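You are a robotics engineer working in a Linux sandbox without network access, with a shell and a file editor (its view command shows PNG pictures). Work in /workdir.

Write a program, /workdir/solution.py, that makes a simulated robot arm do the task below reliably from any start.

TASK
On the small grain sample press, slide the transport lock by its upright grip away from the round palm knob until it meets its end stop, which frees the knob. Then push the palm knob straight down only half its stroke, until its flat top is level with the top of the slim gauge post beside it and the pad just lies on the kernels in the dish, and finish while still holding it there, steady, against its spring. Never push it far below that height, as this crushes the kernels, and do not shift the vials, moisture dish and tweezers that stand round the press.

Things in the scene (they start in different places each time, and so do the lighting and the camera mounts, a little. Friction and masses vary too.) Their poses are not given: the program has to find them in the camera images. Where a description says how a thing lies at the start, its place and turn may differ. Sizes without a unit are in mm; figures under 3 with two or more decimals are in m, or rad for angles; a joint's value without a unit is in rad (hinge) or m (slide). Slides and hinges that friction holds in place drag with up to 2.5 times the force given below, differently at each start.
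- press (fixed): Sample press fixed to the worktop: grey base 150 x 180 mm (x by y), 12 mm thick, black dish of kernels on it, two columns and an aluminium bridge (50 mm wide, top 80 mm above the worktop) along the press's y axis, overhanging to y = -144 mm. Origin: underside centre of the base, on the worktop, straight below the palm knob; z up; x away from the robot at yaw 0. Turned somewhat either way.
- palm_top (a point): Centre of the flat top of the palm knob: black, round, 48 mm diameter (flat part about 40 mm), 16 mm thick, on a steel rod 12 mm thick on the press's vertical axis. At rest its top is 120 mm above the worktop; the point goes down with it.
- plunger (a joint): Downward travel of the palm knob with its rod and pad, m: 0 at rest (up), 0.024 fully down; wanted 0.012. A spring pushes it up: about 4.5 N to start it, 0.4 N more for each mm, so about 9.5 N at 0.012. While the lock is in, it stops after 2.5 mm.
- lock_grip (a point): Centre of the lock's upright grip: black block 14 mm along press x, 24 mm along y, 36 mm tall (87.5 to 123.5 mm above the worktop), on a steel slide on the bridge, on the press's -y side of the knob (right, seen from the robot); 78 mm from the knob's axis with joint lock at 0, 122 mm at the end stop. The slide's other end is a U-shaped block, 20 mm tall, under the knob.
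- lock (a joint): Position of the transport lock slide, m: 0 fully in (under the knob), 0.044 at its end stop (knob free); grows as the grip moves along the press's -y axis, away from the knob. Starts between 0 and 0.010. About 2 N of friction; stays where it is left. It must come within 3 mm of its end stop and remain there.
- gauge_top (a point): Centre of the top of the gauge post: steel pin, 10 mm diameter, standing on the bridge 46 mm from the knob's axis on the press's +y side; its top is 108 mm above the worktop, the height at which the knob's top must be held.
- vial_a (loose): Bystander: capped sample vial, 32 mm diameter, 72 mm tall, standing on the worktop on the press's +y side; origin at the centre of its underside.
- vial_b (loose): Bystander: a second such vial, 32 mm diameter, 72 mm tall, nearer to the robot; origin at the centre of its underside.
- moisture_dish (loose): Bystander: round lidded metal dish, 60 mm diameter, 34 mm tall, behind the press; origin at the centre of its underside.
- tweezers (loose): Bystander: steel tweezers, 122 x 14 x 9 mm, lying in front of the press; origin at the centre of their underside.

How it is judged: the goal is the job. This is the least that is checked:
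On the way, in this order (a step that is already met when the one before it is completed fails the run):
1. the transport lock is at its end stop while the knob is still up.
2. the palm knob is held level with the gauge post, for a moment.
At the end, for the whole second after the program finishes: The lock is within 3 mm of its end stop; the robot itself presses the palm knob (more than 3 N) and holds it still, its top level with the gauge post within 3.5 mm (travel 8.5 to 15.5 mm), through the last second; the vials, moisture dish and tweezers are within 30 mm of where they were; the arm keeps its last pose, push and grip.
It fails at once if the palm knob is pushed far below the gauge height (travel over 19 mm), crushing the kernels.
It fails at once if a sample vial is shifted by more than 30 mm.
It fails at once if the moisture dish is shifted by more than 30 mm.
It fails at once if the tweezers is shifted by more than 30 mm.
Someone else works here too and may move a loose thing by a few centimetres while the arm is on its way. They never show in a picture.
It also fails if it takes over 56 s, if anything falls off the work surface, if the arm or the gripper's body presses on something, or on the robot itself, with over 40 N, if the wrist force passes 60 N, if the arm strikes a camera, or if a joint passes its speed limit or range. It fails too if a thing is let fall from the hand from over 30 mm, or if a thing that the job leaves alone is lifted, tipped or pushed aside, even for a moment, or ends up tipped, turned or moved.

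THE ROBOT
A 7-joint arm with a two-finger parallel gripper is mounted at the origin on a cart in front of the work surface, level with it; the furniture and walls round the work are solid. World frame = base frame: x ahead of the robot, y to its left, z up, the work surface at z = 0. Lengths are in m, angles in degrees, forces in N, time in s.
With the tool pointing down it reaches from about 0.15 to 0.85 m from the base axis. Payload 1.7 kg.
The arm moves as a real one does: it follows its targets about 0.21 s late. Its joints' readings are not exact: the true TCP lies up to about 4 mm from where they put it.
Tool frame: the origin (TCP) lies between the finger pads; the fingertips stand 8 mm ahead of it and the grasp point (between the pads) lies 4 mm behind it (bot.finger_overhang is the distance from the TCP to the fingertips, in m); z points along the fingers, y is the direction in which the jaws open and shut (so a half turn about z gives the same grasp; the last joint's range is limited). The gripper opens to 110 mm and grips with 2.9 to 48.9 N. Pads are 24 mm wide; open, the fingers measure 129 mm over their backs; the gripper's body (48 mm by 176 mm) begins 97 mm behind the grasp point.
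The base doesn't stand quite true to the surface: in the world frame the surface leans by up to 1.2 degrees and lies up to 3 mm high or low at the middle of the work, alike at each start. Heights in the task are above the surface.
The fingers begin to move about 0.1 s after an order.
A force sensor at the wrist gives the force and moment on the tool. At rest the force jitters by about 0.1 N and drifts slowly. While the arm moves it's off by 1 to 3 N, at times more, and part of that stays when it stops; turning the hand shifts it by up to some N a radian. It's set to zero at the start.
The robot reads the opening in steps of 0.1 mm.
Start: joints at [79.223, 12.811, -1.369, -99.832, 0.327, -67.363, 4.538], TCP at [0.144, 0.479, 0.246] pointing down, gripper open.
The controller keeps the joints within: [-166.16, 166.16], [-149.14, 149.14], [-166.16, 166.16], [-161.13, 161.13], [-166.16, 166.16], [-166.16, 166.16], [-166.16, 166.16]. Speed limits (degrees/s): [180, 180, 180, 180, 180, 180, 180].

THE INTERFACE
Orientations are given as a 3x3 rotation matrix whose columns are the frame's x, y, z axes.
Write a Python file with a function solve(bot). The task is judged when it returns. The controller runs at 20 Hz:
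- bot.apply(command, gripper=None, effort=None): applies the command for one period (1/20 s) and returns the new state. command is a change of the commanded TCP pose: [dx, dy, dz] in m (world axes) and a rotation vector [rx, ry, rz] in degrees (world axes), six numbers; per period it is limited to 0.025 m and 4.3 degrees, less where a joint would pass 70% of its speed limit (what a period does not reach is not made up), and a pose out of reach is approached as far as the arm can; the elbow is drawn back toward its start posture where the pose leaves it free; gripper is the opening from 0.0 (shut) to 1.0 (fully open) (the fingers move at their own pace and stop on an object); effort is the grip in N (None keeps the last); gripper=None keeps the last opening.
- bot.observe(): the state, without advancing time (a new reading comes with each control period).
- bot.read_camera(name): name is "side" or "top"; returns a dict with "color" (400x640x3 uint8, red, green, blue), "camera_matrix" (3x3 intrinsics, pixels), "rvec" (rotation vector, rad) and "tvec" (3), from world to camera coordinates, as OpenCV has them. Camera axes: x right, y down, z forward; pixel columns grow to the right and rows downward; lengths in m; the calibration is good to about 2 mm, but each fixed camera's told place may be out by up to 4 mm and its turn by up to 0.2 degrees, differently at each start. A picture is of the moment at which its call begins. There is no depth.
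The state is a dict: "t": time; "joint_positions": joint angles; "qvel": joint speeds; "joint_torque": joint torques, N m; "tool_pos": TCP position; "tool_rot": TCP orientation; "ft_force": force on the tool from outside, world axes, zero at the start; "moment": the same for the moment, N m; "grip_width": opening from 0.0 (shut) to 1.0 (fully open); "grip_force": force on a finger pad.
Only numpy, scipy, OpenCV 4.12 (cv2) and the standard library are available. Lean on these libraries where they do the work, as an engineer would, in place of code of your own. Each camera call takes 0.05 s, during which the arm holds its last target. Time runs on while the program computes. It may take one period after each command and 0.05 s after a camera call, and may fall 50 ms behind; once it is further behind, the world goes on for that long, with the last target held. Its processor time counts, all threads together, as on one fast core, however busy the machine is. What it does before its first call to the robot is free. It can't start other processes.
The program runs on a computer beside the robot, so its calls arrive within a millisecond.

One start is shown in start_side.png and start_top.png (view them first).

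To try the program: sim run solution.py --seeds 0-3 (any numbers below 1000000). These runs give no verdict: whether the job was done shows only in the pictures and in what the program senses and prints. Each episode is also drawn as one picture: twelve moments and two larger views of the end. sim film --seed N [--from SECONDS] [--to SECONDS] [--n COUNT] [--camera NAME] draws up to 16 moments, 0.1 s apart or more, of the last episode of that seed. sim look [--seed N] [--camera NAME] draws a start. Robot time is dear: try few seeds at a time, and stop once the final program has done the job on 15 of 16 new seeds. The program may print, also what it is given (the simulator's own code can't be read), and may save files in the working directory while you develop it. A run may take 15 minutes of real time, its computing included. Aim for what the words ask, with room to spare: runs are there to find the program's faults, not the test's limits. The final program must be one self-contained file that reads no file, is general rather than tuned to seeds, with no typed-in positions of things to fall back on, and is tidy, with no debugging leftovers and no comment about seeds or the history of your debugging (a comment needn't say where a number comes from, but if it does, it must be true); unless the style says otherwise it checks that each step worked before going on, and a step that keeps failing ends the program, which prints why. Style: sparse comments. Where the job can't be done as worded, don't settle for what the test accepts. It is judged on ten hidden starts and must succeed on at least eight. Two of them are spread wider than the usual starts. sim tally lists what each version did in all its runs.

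View /workdir/start_side.png

View /workdir/start_top.png

```bash
cd /workdir; ls -la; sim --help; nproc; python3 -c "import cv2,scipy;print(cv2.__version__,scipy.__version__)"
```

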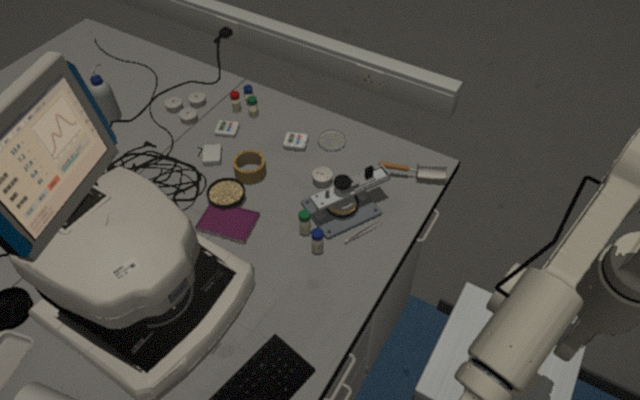

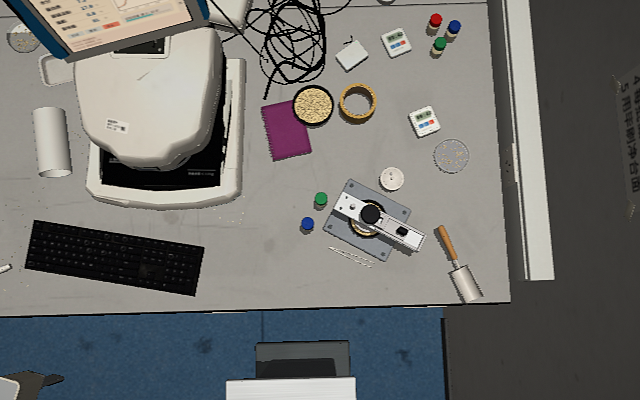

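```text
total 780
drwxr-xr-x  3 agent agent   4096 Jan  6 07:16 .
drwxr-xr-x 23 root  root    4096 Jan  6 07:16 ..
drwxr-xr-x  2 agent agent   4096 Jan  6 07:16 pics
-rw-r--r--  1 agent agent 445334 Jan  1  1970 start_side.png
-rw-r--r--  1 agent agent 338307 Jan  1  1970 start_top.png
usage: sim [-h] {run,look,film,tally} ...

positional arguments:
  {run,look,film,tally}

options:
  -h, --help            show this help message and exit
4
4.12.0 1.16.1
```

```bash
cd /workdir; sim run --help; sim look --help; sim film --help; mkdir -p data; cat > grab.py <<'E'
import numpy as np, pickle, time, os
def solve(bot):
    s=bot.observe()
    d={'s':s}
    for n in ('top','side'):
        d[n]=[bot.read_camera(n) for _ in range(4)]
    k=len(os.listdir('data'))
    pickle.dump(d,open(f'data/{k:03d}.pkl','wb'))
    if k==0:
        print(s, [a for a in dir(bot) if a[0]!='_'])
        for n in ('top','side'): print({a:b for a,b in d[n][0].items() if a!='color'})
E
time sim run grab.py --seeds 0
```

```text
usage: sim run [-h] [--seeds SEEDS] [--film] program

positional arguments:
  program

options:
  -h, --help     show this help message and exit
  --seeds SEEDS
  --film
usage: sim look [-h] [--seed SEED] [--camera CAMERA]

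options:
  -h, --help       show this help message and exit
  --seed SEED
  --camera CAMERA
usage: sim film [-h] [--seed SEED] [--from START] [--to STOP] [--n N]
                [--camera CAMERA]

options:
  -h, --help       show this help message and exit
  --seed SEED
  --from START
  --to STOP
  --n N
  --camera CAMERA
seed 0: ran (1.7 s)
  peaks (forces smoothed over 0.04 s; joint_speed as a share of its limit): {'wrist_N': 0.02, 'joint_speed': 0.0}
  printed:
    {'t': 0.0, 'joint_positions': array([ 79.2218182 ,  12.84967028,  -1.36578203, -99.86546034,
             0.33235295, -67.36791601,   4.53908747]), 'qvel': array([-0.09583194, -0.03351454, -0.06659973, -0.00514728,  0.05229176,
            0.18880536,  0.03487181]), 'joint_torque': array([  0.08368287, -18.5941724 ,  -0.62489364,  10.40974264,
            -0.46490926,   0.02249153,   0.06652259]), 'tool_pos': array([0.1442198 , 0.47841074, 0.24590295]), 'tool_rot': array([[ 2.88650201e-01,  9.57434564e-01, -3.41870014e-04],
           [ 9.57433628e-01, -2.88650397e-01, -1.33993896e-03],
           [-1.38158479e-03,  5.94558011e-05, -9.99999044e-01]]), 'ft_force': array([0., 0., 0.]), 'moment': array([-0.00291638, -0.00188642, -0.0043867 ]), 'grip_force': 0.0, 'grip_width': 1.000326264274062} ['PlanningError', 'apply', 'finger_overhang', 'observe', 'read_camera']
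    {'camera_matrix': array([[557.9085592 ,   0.        , 319.01119812],
           [  0.        , 557.9085592 , 201.47521134],
           [  0.        ,   0.        ,   1.        ]]), 'rvec': array([ 2.14193238, -2.13259156,  0.18075704]), 'tvec': array([-0.08465602,  0.56973035,  1.31977928])}
    {'camera_matrix': array([[517.47089514,   0.        , 320.1302518 ],
           [  0.        , 517.47089514, 205.10244634],
           [  0.        ,   0.        ,   1.        ]]), 'rvec': array([ 0.72798528, -2.68015496,  0.97687984]), 'tvec': array([0.41074941, 0.34495772, 1.15639823])}
1 run

real	0m6.208s
user	0m0.033s
sys	0m0.000s
```

```bash
cd /workdir; sed -i "s/k=len(os.listdir('data'))/k=int(abs(d['top'][0]['tvec'][0])*1e8)/; s/if k==0:/print(k)\n    if k==0:/" grab.py; sim run grab.py --seeds 1-9 | grep -v peaks; ls data pics
cat > v.py <<'E'
import pickle,glob,cv2,numpy as np
rows=[]
for f in sorted(glob.glob('data/*.pkl')):
    d=pickle.load(open(f,'rb'))
    for n in ('top','side'):
        c=d[n][0];R=cv2.Rodrigues(c['rvec'])[0];print(f,n,(-R.T@c['tvec']).round(3),c['camera_matrix'][0].round(1))
    rows.append(np.hstack([np.mean([c['color'] for c in d[n]],0) for n in('top','side')]))
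for i in range(2):
    cv2.imwrite(f'all{i}.png',np.vstack(rows[i*5:i*5+5])[...,::-1].astype(np.uint8))
E
python3 v.py
```

```text
seed 1: ran (1.7 s)
  printed:
    9207104
seed 2: ran (1.7 s)
  printed:
    7851305
seed 3: ran (1.7 s)
  printed:
    8621401
seed 4: ran (1.7 s)
  printed:
    8739373
seed 5: ran (1.7 s)
  printed:
    8762356
seed 6: ran (1.7 s)
  printed:
    11607895
seed 7: ran (1.7 s)
  printed:
    11039637
seed 8: ran (1.7 s)
  printed:
    8928396
seed 9: ran (1.7 s)
  printed:
    8486278
9 run
data:
000.pkl
11039637.pkl
11607895.pkl
7851305.pkl
8486278.pkl
8621401.pkl
8739373.pkl
8762356.pkl
8928396.pkl
9207104.pkl

pics:
data/000.pkl top [ 0.346 -0.077  1.396] [557.9   0.  319. ]
data/000.pkl side [0.09  0.618 1.111] [517.5   0.  320.1]
data/11039637.pkl top [ 0.35  -0.079  1.389] [557.9   0.  319. ]
data/11039637.pkl side [0.092 0.597 1.105] [517.5   0.  320.1]
data/11607895.pkl top [ 0.332 -0.109  1.419] [557.9   0.  319. ]
data/11607895.pkl side [0.093 0.611 1.134] [517.5   0.  320.1]
data/7851305.pkl top [ 0.332 -0.095  1.419] [557.9   0.  319. ]
data/7851305.pkl side [0.112 0.617 1.129] [517.5   0.  320.1]
data/8486278.pkl top [ 0.32  -0.096  1.416] [557.9   0.  319. ]
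data/8486278.pkl side [0.109 0.597 1.119] [517.5   0.  320.1]
data/8621401.pkl top [ 0.348 -0.096  1.415] [557.9   0.  319. ]
data/8621401.pkl side [0.089 0.613 1.126] [517.5   0.  320.1]
data/8739373.pkl top [ 0.35 -0.09  1.39] [557.9   0.  319. ]
data/8739373.pkl side [0.096 0.625 1.135] [517.5   0.  320.1]
data/8762356.pkl top [ 0.323 -0.09   1.42 ] [557.9   0.  319. ]
data/8762356.pkl side [0.119 0.613 1.119] [517.5   0.  320.1]
data/8928396.pkl top [ 0.322 -0.082  1.409] [557.9   0.  319. ]
data/8928396.pkl side [0.119 0.627 1.127] [517.5   0.  320.1]
data/9207104.pkl top [ 0.348 -0.089  1.393] [557.9   0.  319. ]
data/9207104.pkl side [0.107 0.623 1.135] [517.5   0.  320.1]
```

```bash
cd /workdir; cd data; i=1; for k in 9207104 7851305 8621401 8739373 8762356 11607895 11039637 8928396 8486278; do mv $k.pkl 00$i.pkl; i=$((i+1)); done; cd ..; python3 v.py >/dev/null
```

View /workdir/all0.png

View /workdir/all1.png

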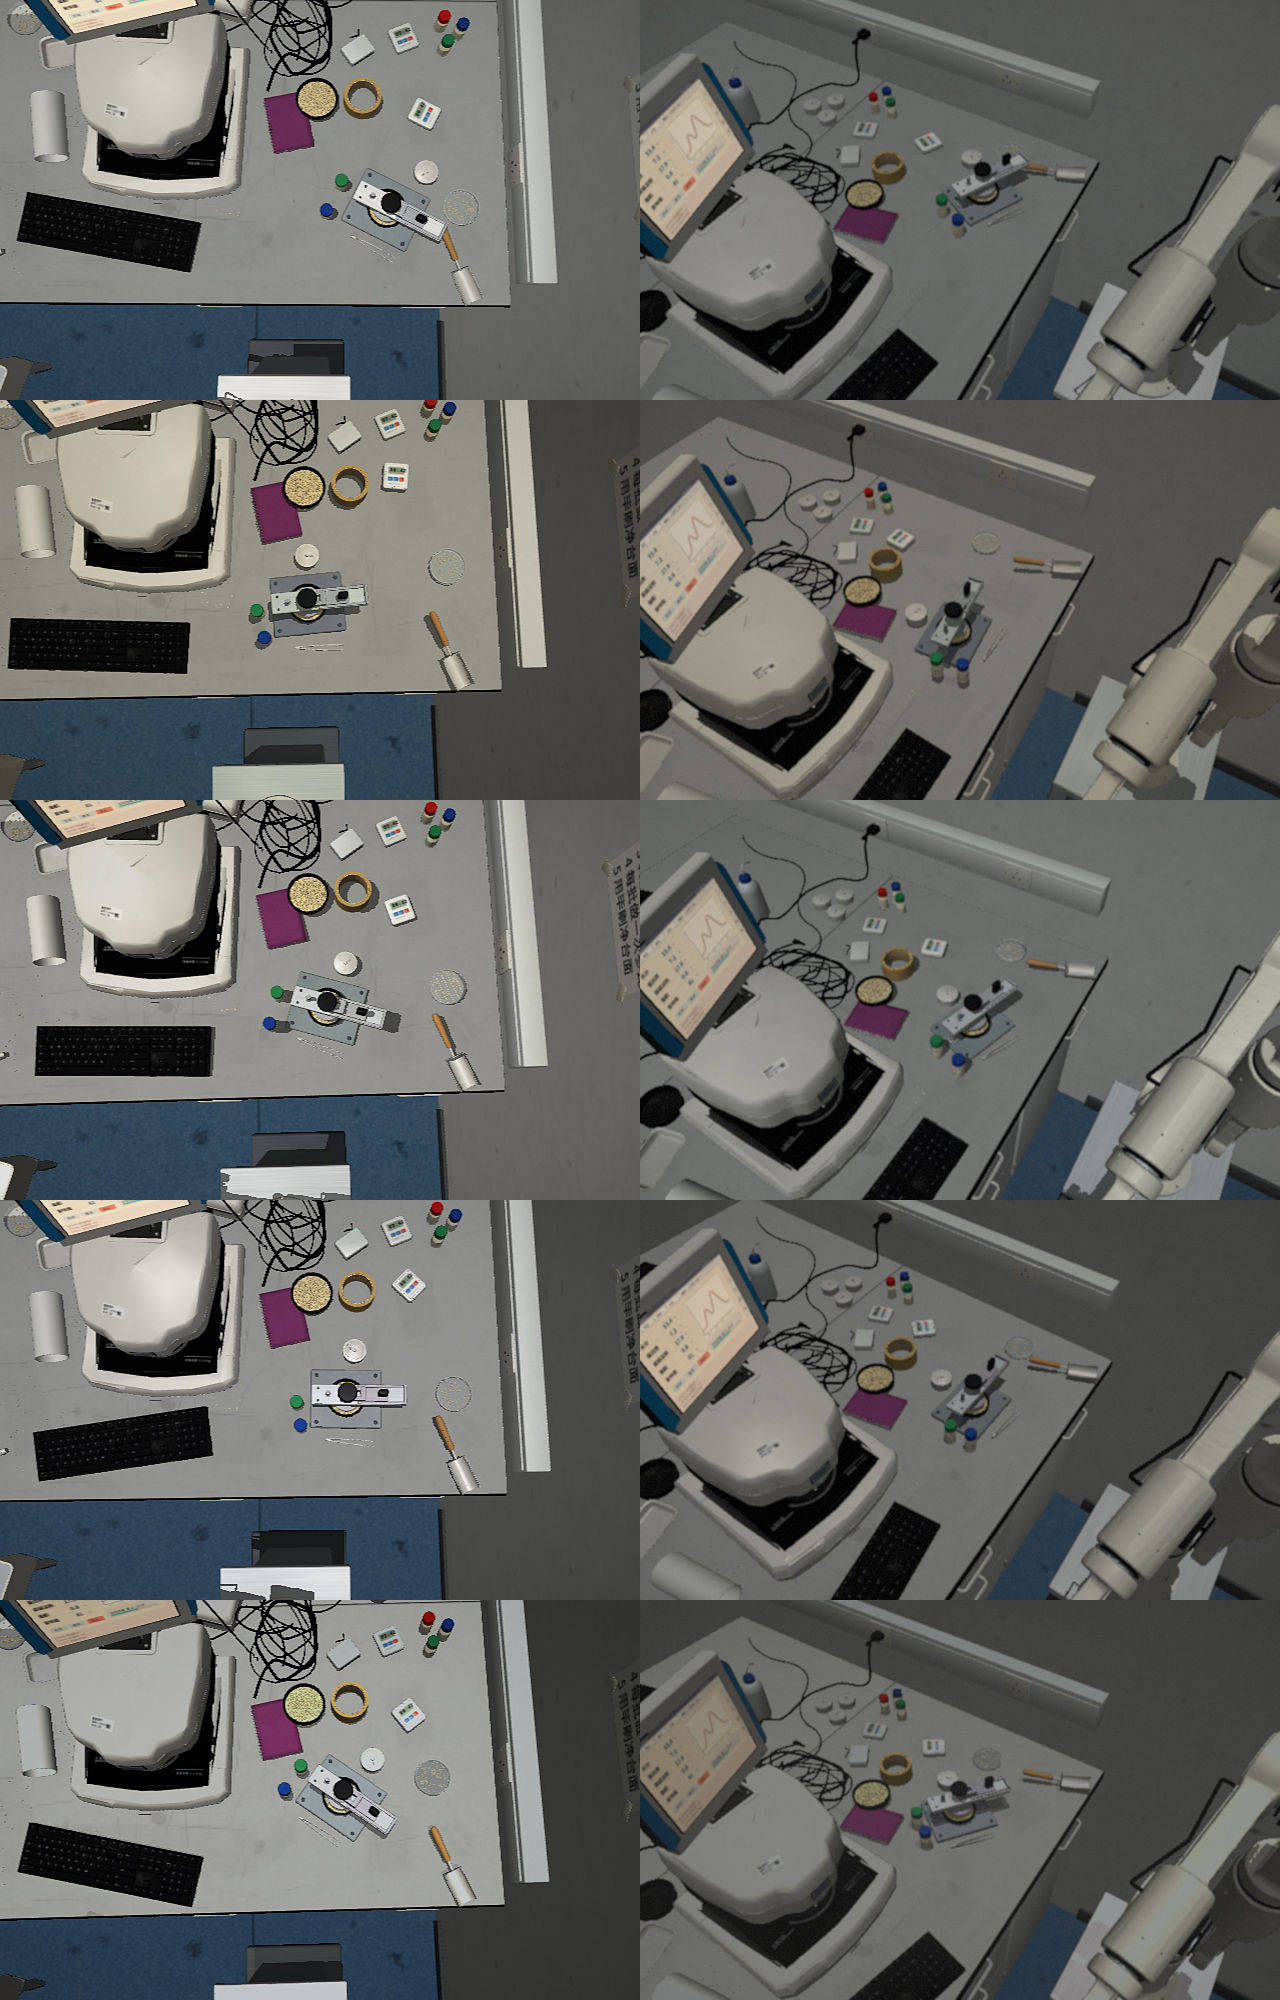

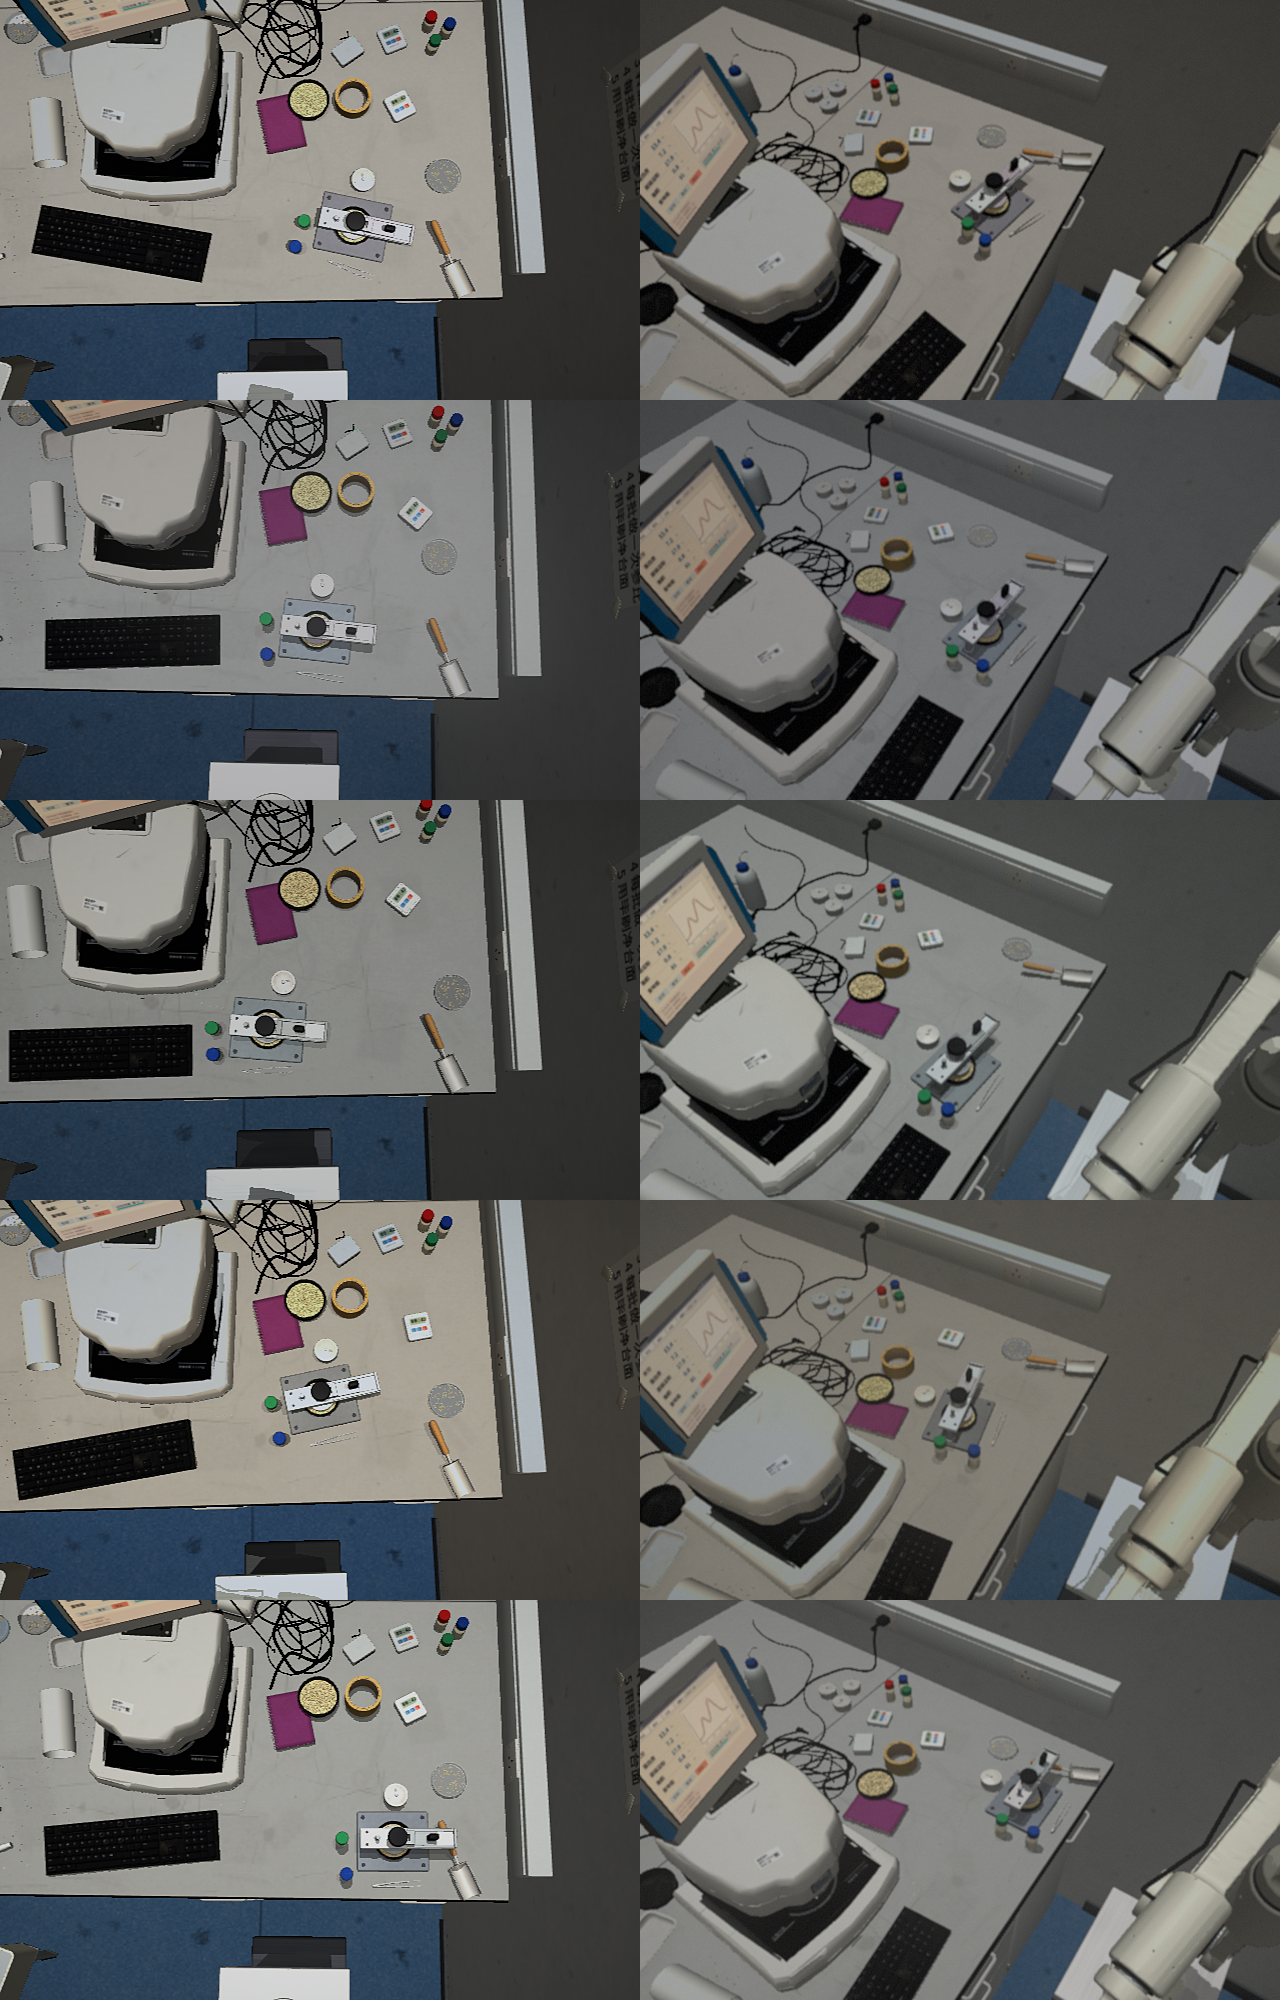

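```bash
cd /workdir; cat > v2.py <<'E'
import pickle,glob,cv2,numpy as np
px=[(388,197),(309,199),(327,201),(347,192),(345,188),(355,220),(316,226),(265,226),(320,190),(397,236)]
T=[];S=[]
for f,p in zip(sorted(glob.glob('data/*.pkl')),px):
    d=pickle.load(open(f,'rb'))
    c=d['top'][0];R=cv2.Rodrigues(c['rvec'])[0];o=-R.T@c['tvec'];r=R.T@np.linalg.solve(c['camera_matrix'],[*p,1]);P=o+r*(.12-o[2])/r[2]
    print(P.round(3), np.std([c['color'][p[1]-30:p[1]+30,p[0]-30:p[0]+30] for c in d['top']],0).mean())
    T.append(cv2.resize(c['color'][p[1]-40:p[1]+45,p[0]-40:p[0]+70],None,fx=4.5,fy=4.5,interpolation=cv2.INTER_NEAREST))
    c=d['side'][0];u,v=cv2.projectPoints(P[None],c['rvec'],c['tvec'],c['camera_matrix'],None)[0].ravel().astype(int)
    S.append(cv2.resize(c['color'][v-35:v+50,u-50:u+60],None,fx=4.5,fy=4.5,interpolation=cv2.INTER_NEAREST))
A=[np.hstack([t,s]) for t,s in zip(T,S)]
cv2.imwrite('z.png',np.vstack([np.hstack(A[i:i+2]) for i in range(0,10,2)])[...,::-1])
E
python3 v2.py
```

View /workdir/z.png

```text
[ 0.569 -0.242  0.12 ] 0.4148600851912333
[ 0.534 -0.078  0.12 ] 0.4408636592172977
[ 0.542 -0.114  0.12 ] 0.42012909482981287
[ 0.562 -0.159  0.12 ] 0.411852789116441
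[ 0.593 -0.166  0.12 ] 0.39805034900708786
[ 0.503 -0.181  0.12 ] 0.4071047557354485
[ 0.479 -0.098  0.12 ] 0.42498443874910813
[0.481 0.008 0.12 ] 0.4172325213395596
[ 0.578 -0.107  0.12 ] 0.4037543635750038
[ 0.469 -0.263  0.12 ] 0.4148212922148679
```

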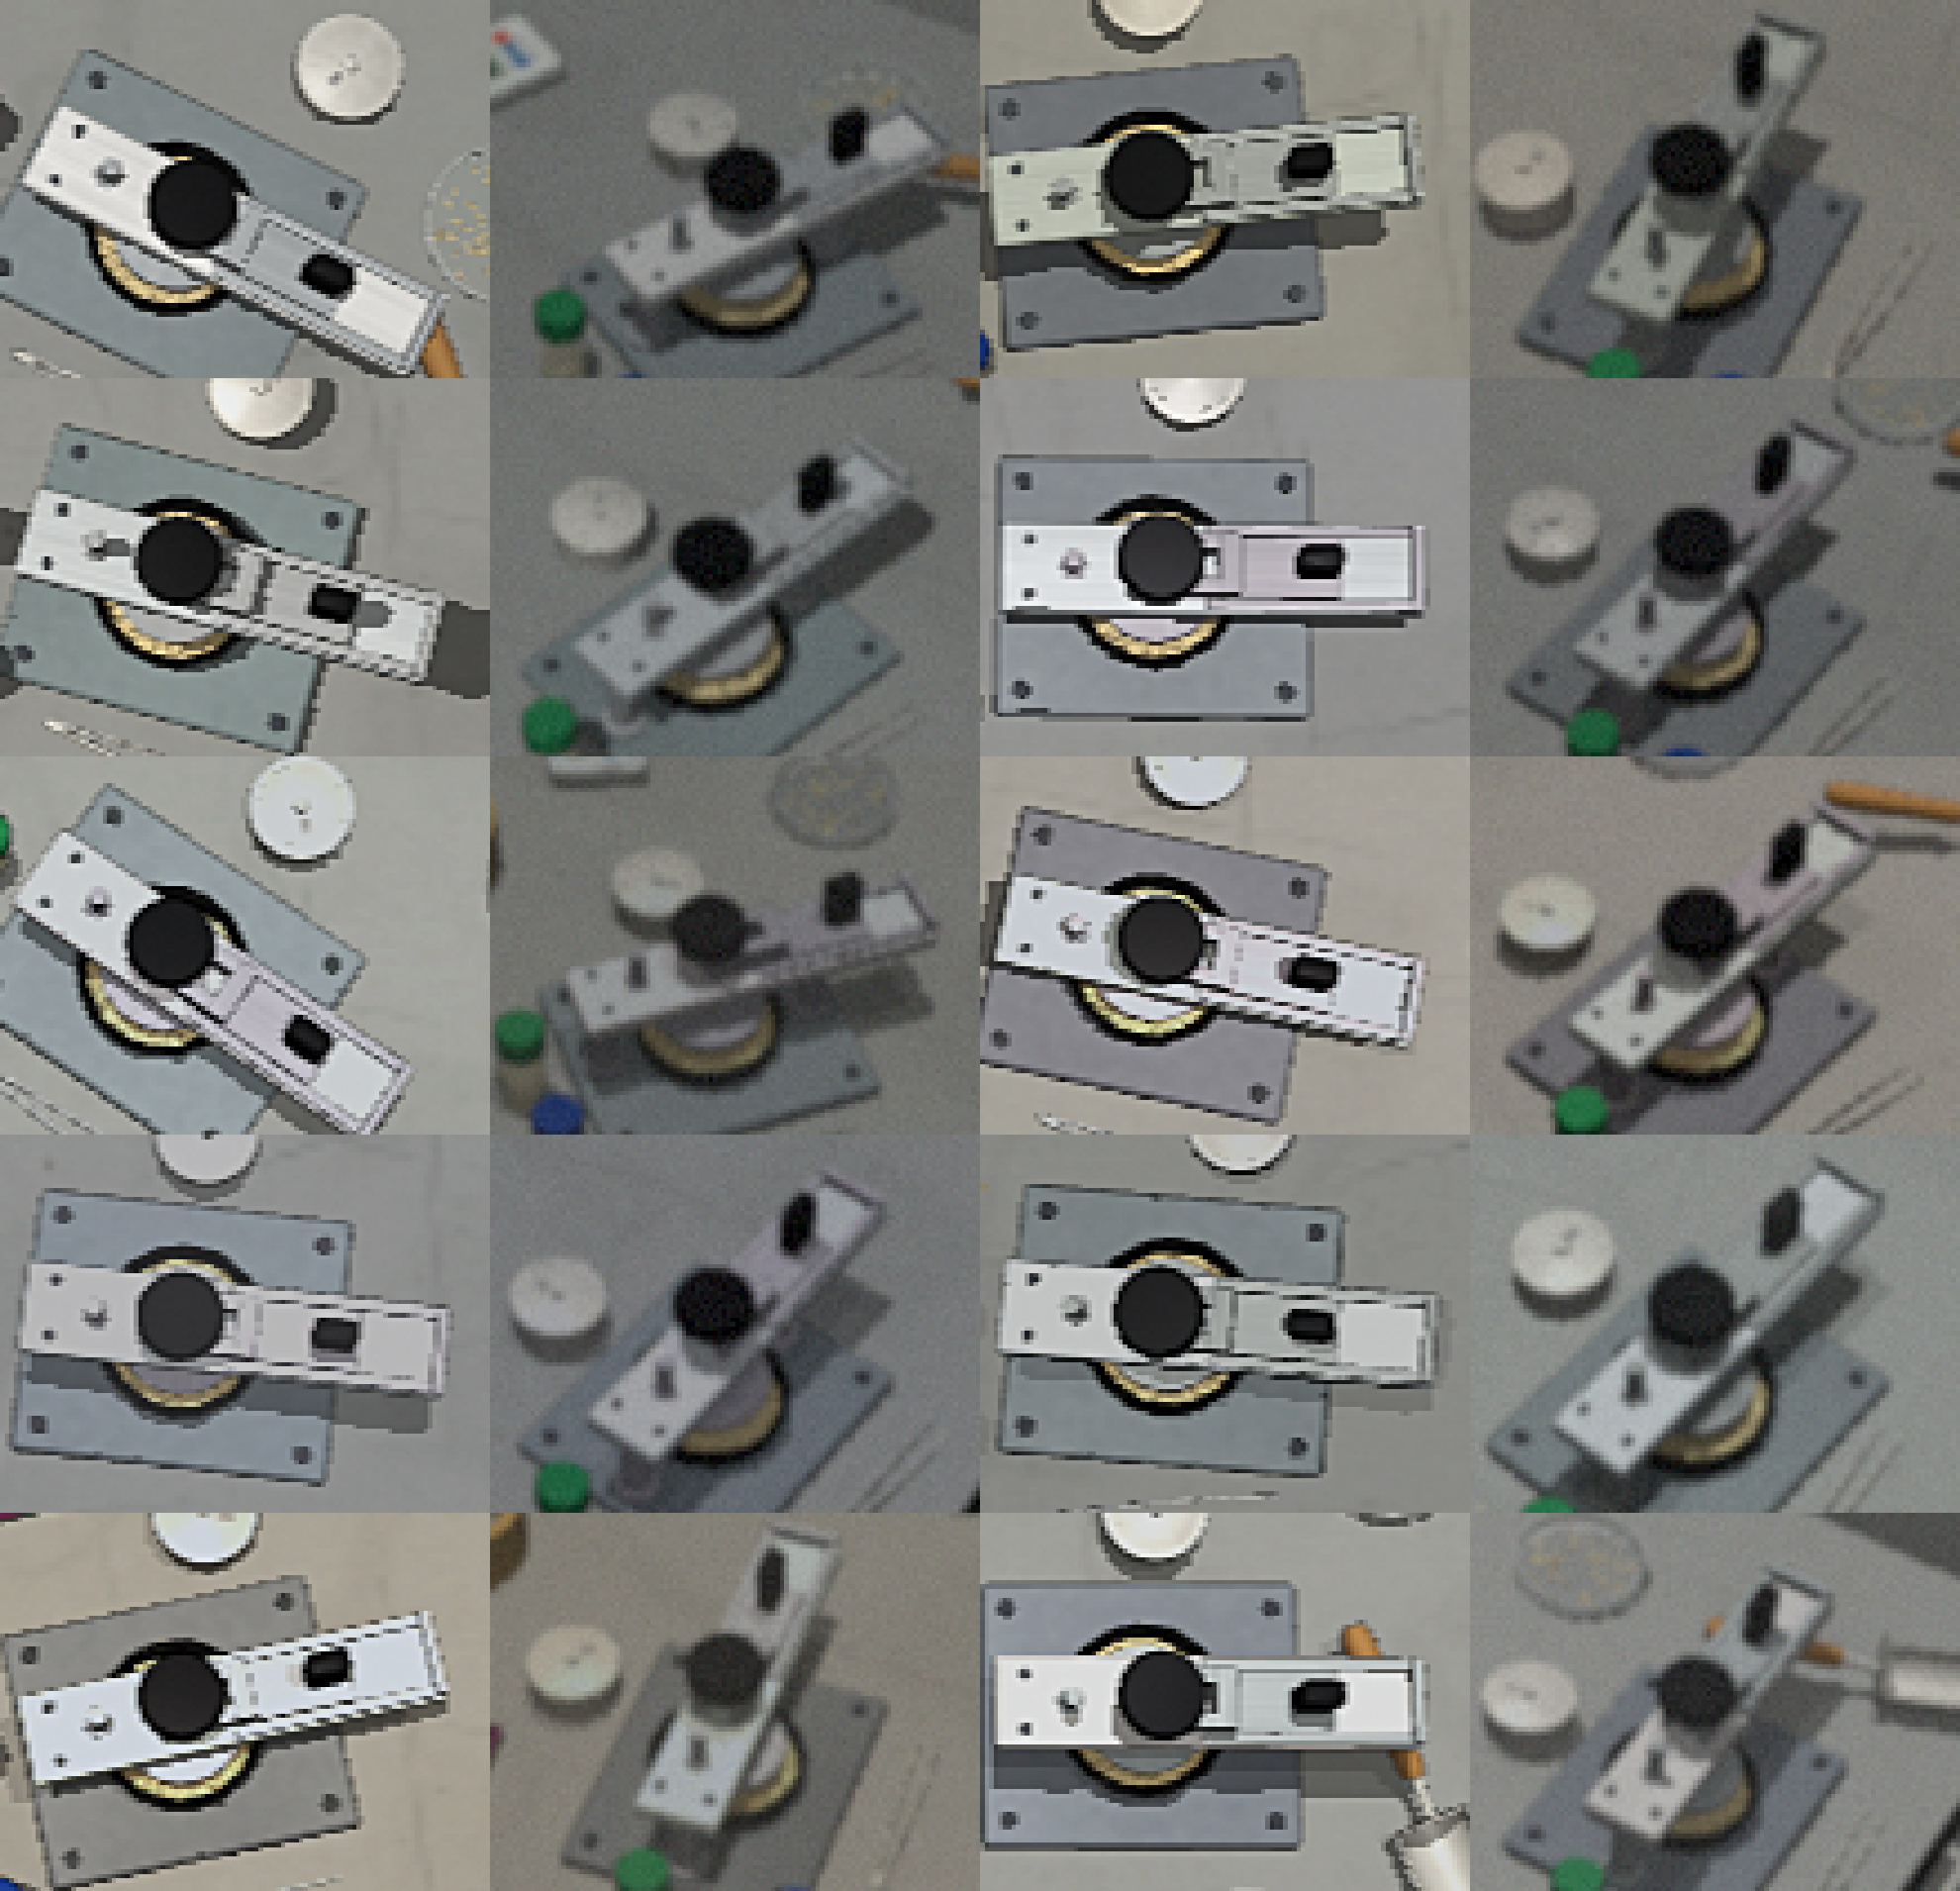

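```bash
cd /workdir; cat > solution.py <<'E'
"""Free the sample press's transport lock, then hold its palm knob at the gauge height."""
from dataclasses import dataclass

import cv2
import numpy as np
from scipy.spatial.transform import Rotation

DT = 0.05
UP = np.array([0.0, 0.0, 1.0])
JAW_SPAN = 0.110

KNOB_TOP, KNOB_THICKNESS, KNOB_DIAMETER = 0.120, 0.016, 0.048
GAUGE_TOP = 0.108
GRIP_MIDDLE, GRIP_THICKNESS = 0.1055, 0.014
GRIP_LOCKED, GRIP_FREE = 0.078, 0.122
SPRING_PRELOAD, SPRING_RATE = 4.5, 400.0

# Plan view of the space in reach: corner (x, y), size (x, y) and cell, in m.
MAP_CORNER = np.array([0.20, -0.60])
MAP_SIZE = np.array([0.65, 1.00])
CELL = 0.001


class StepFailed(Exception):
    pass


@dataclass
class Press:
    knob: np.ndarray
    grip: np.ndarray

    @property
    def grip_distance(self):
        return np.linalg.norm((self.grip - self.knob)[:2])

    @property
    def along(self):
        """The direction in which the lock opens."""
        return np.append((self.grip - self.knob)[:2], 0.0) / self.grip_distance

    @property
    def across(self):
        return np.cross(UP, self.along)


def plan_view(shot, height):
    """The picture's brightness on a level plane; columns run along x, rows along y."""
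    rot = cv2.Rodrigues(np.asarray(shot["rvec"], float))[0]
    origin = rot @ np.append(MAP_CORNER, height) + np.ravel(shot["tvec"])
    homography = shot["camera_matrix"] @ np.column_stack([rot[:, :2] * CELL, origin])
    size = tuple(int(n) for n in np.round(MAP_SIZE / CELL))
    return cv2.warpPerspective(shot["color"].max(axis=2), homography, size,
                               flags=cv2.INTER_LINEAR | cv2.WARP_INVERSE_MAP, borderValue=255)


def dark_blobs(view, level, width, area_range):
    """Centres (x, y) and outlines of the dark patches that hold a disc of the given width."""
    cells = int(round(width / CELL)) | 1
    disc = cv2.getStructuringElement(cv2.MORPH_ELLIPSE, (cells, cells))
    mask = cv2.morphologyEx((view < level).astype(np.uint8), cv2.MORPH_OPEN, disc)
    _, _, stats, centres = cv2.connectedComponentsWithStats(mask)
    areas = stats[1:, cv2.CC_STAT_AREA] * CELL ** 2
    return MAP_CORNER + CELL * centres[1:][(areas > area_range[0]) & (areas < area_range[1])]


def bridge_contrast(view, press):
    """How much brighter the bridge round the two black parts is than they are."""
    def brightness(spots):
        points = press.knob + np.array(spots) @ np.array([press.along, press.across])
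        cells = ((points[:, :2] - MAP_CORNER) / CELL).astype(np.float32)
        return cv2.remap(view, cells[None], None, cv2.INTER_LINEAR).astype(float)

    bridge = [(a, c) for a in (-0.058, -0.036, 0.050, 0.060) for c in (-0.012, 0.0, 0.012)]
    bridge += [(a, c) for a in (0.080, 0.100, 0.120) for c in (-0.018, 0.018)]
    black = [(0.0, 0.0), (press.grip_distance, 0.0)]
    return np.percentile(brightness(bridge), 30) - brightness(black).max()


def find_press(shot):
    """The knob and the grip: a black disc and a black block on one bright bridge."""
    knob_middle = KNOB_TOP - KNOB_THICKNESS / 2
    knob_view, grip_view = plan_view(shot, knob_middle), plan_view(shot, GRIP_MIDDLE)
    worktop = np.percentile(knob_view, 65)
    for share in (0.5, 0.4, 0.6, 0.3):
        knobs = dark_blobs(knob_view, share * worktop, 0.8 * KNOB_DIAMETER, (1.4e-3, 2.4e-3))
        grips = dark_blobs(grip_view, share * worktop, 0.8 * GRIP_THICKNESS, (2.2e-4, 8e-4))
        pairs = [Press(np.append(k, KNOB_TOP), np.append(g, GRIP_MIDDLE)) for k in knobs for g in grips]
        pairs = [p for p in pairs if GRIP_LOCKED - 0.006 < p.grip_distance < GRIP_FREE + 0.006]
        best = max(pairs, key=lambda p: bridge_contrast(knob_view, p), default=None)
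        if best is not None and bridge_contrast(knob_view, best) > 0.5 * worktop:
            return best
    return None
E
cat > t.py <<'E'
import pickle,glob,cv2,numpy as np,time,sys
from solution import *
T=[]
for f in sorted(glob.glob(sys.argv[1] if len(sys.argv)>1 else 'data/*.pkl')):
    d=pickle.load(open(f,'rb'));c=d['top'][0]
    t=time.process_time();p=find_press(c);t=time.process_time()-t
    v=plan_view(c,.112)
    if p is None: print(f,None);continue
    print(f,p.knob.round(4),round(p.grip_distance*1e3,1),round(np.degrees(np.arctan2(p.across[1],p.across[0])),1),bridge_contrast(v,p),np.percentile(v,65),round(t,3))
    v=plan_view(c,.08)
    R=cv2.Rodrigues(c['rvec'])[0]
    a,b=np.meshgrid(np.arange(-.09,.16,.0004),np.arange(-.045,.045,.0004))
    P=p.knob*[1,1,0]+[0,0,.08]+a[...,None]*p.along+b[...,None]*p.across
    uv=cv2.projectPoints(P.reshape(-1,3),c['rvec'],c['tvec'],c['camera_matrix'],None)[0].reshape(*a.shape,2).astype(np.float32)
    im=cv2.remap(c['color'],uv,None,cv2.INTER_CUBIC)
    for y in(50,175): im[y,::3]=(255,0,0)
    T.append(im)
cv2.imwrite('z.png',np.vstack([np.hstack(T[i:i+2]) for i in range(0,len(T)-1,2)])[...,::-1])
E
python3 t.py
```

View /workdir/z.png

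```text
data/000.pkl [ 0.5574 -0.2496  0.12  ] 79.3 -26.7 140.1 143.0 0.131
data/001.pkl [ 0.5367 -0.0725  0.12  ] 83.2 4.5 136.0 150.0 0.061
data/002.pkl [ 0.542  -0.1138  0.12  ] 84.7 -16.8 115.30000000000001 148.0 0.063
data/003.pkl [ 0.5625 -0.1601  0.12  ] 85.1 -0.7 125.1 146.0 0.062
data/004.pkl [ 0.5917 -0.1607  0.12  ] 87.5 -36.7 134.9 163.0 0.064
data/005.pkl [ 0.5024 -0.1819  0.12  ] 82.7 -12.8 150.1 164.0 0.062
data/006.pkl [ 0.4786 -0.0981  0.12  ] 82.5 -5.0 131.0 142.0 0.063
data/007.pkl [0.4837 0.009  0.12  ] 77.9 -5.7 131.0 136.0 0.064
data/008.pkl [ 0.5782 -0.1074  0.12  ] 79.4 10.5 150.29999999999998 169.0 0.063
data/009.pkl [ 0.4681 -0.2645  0.12  ] 82.9 0.5 154.0 159.0 0.067
```

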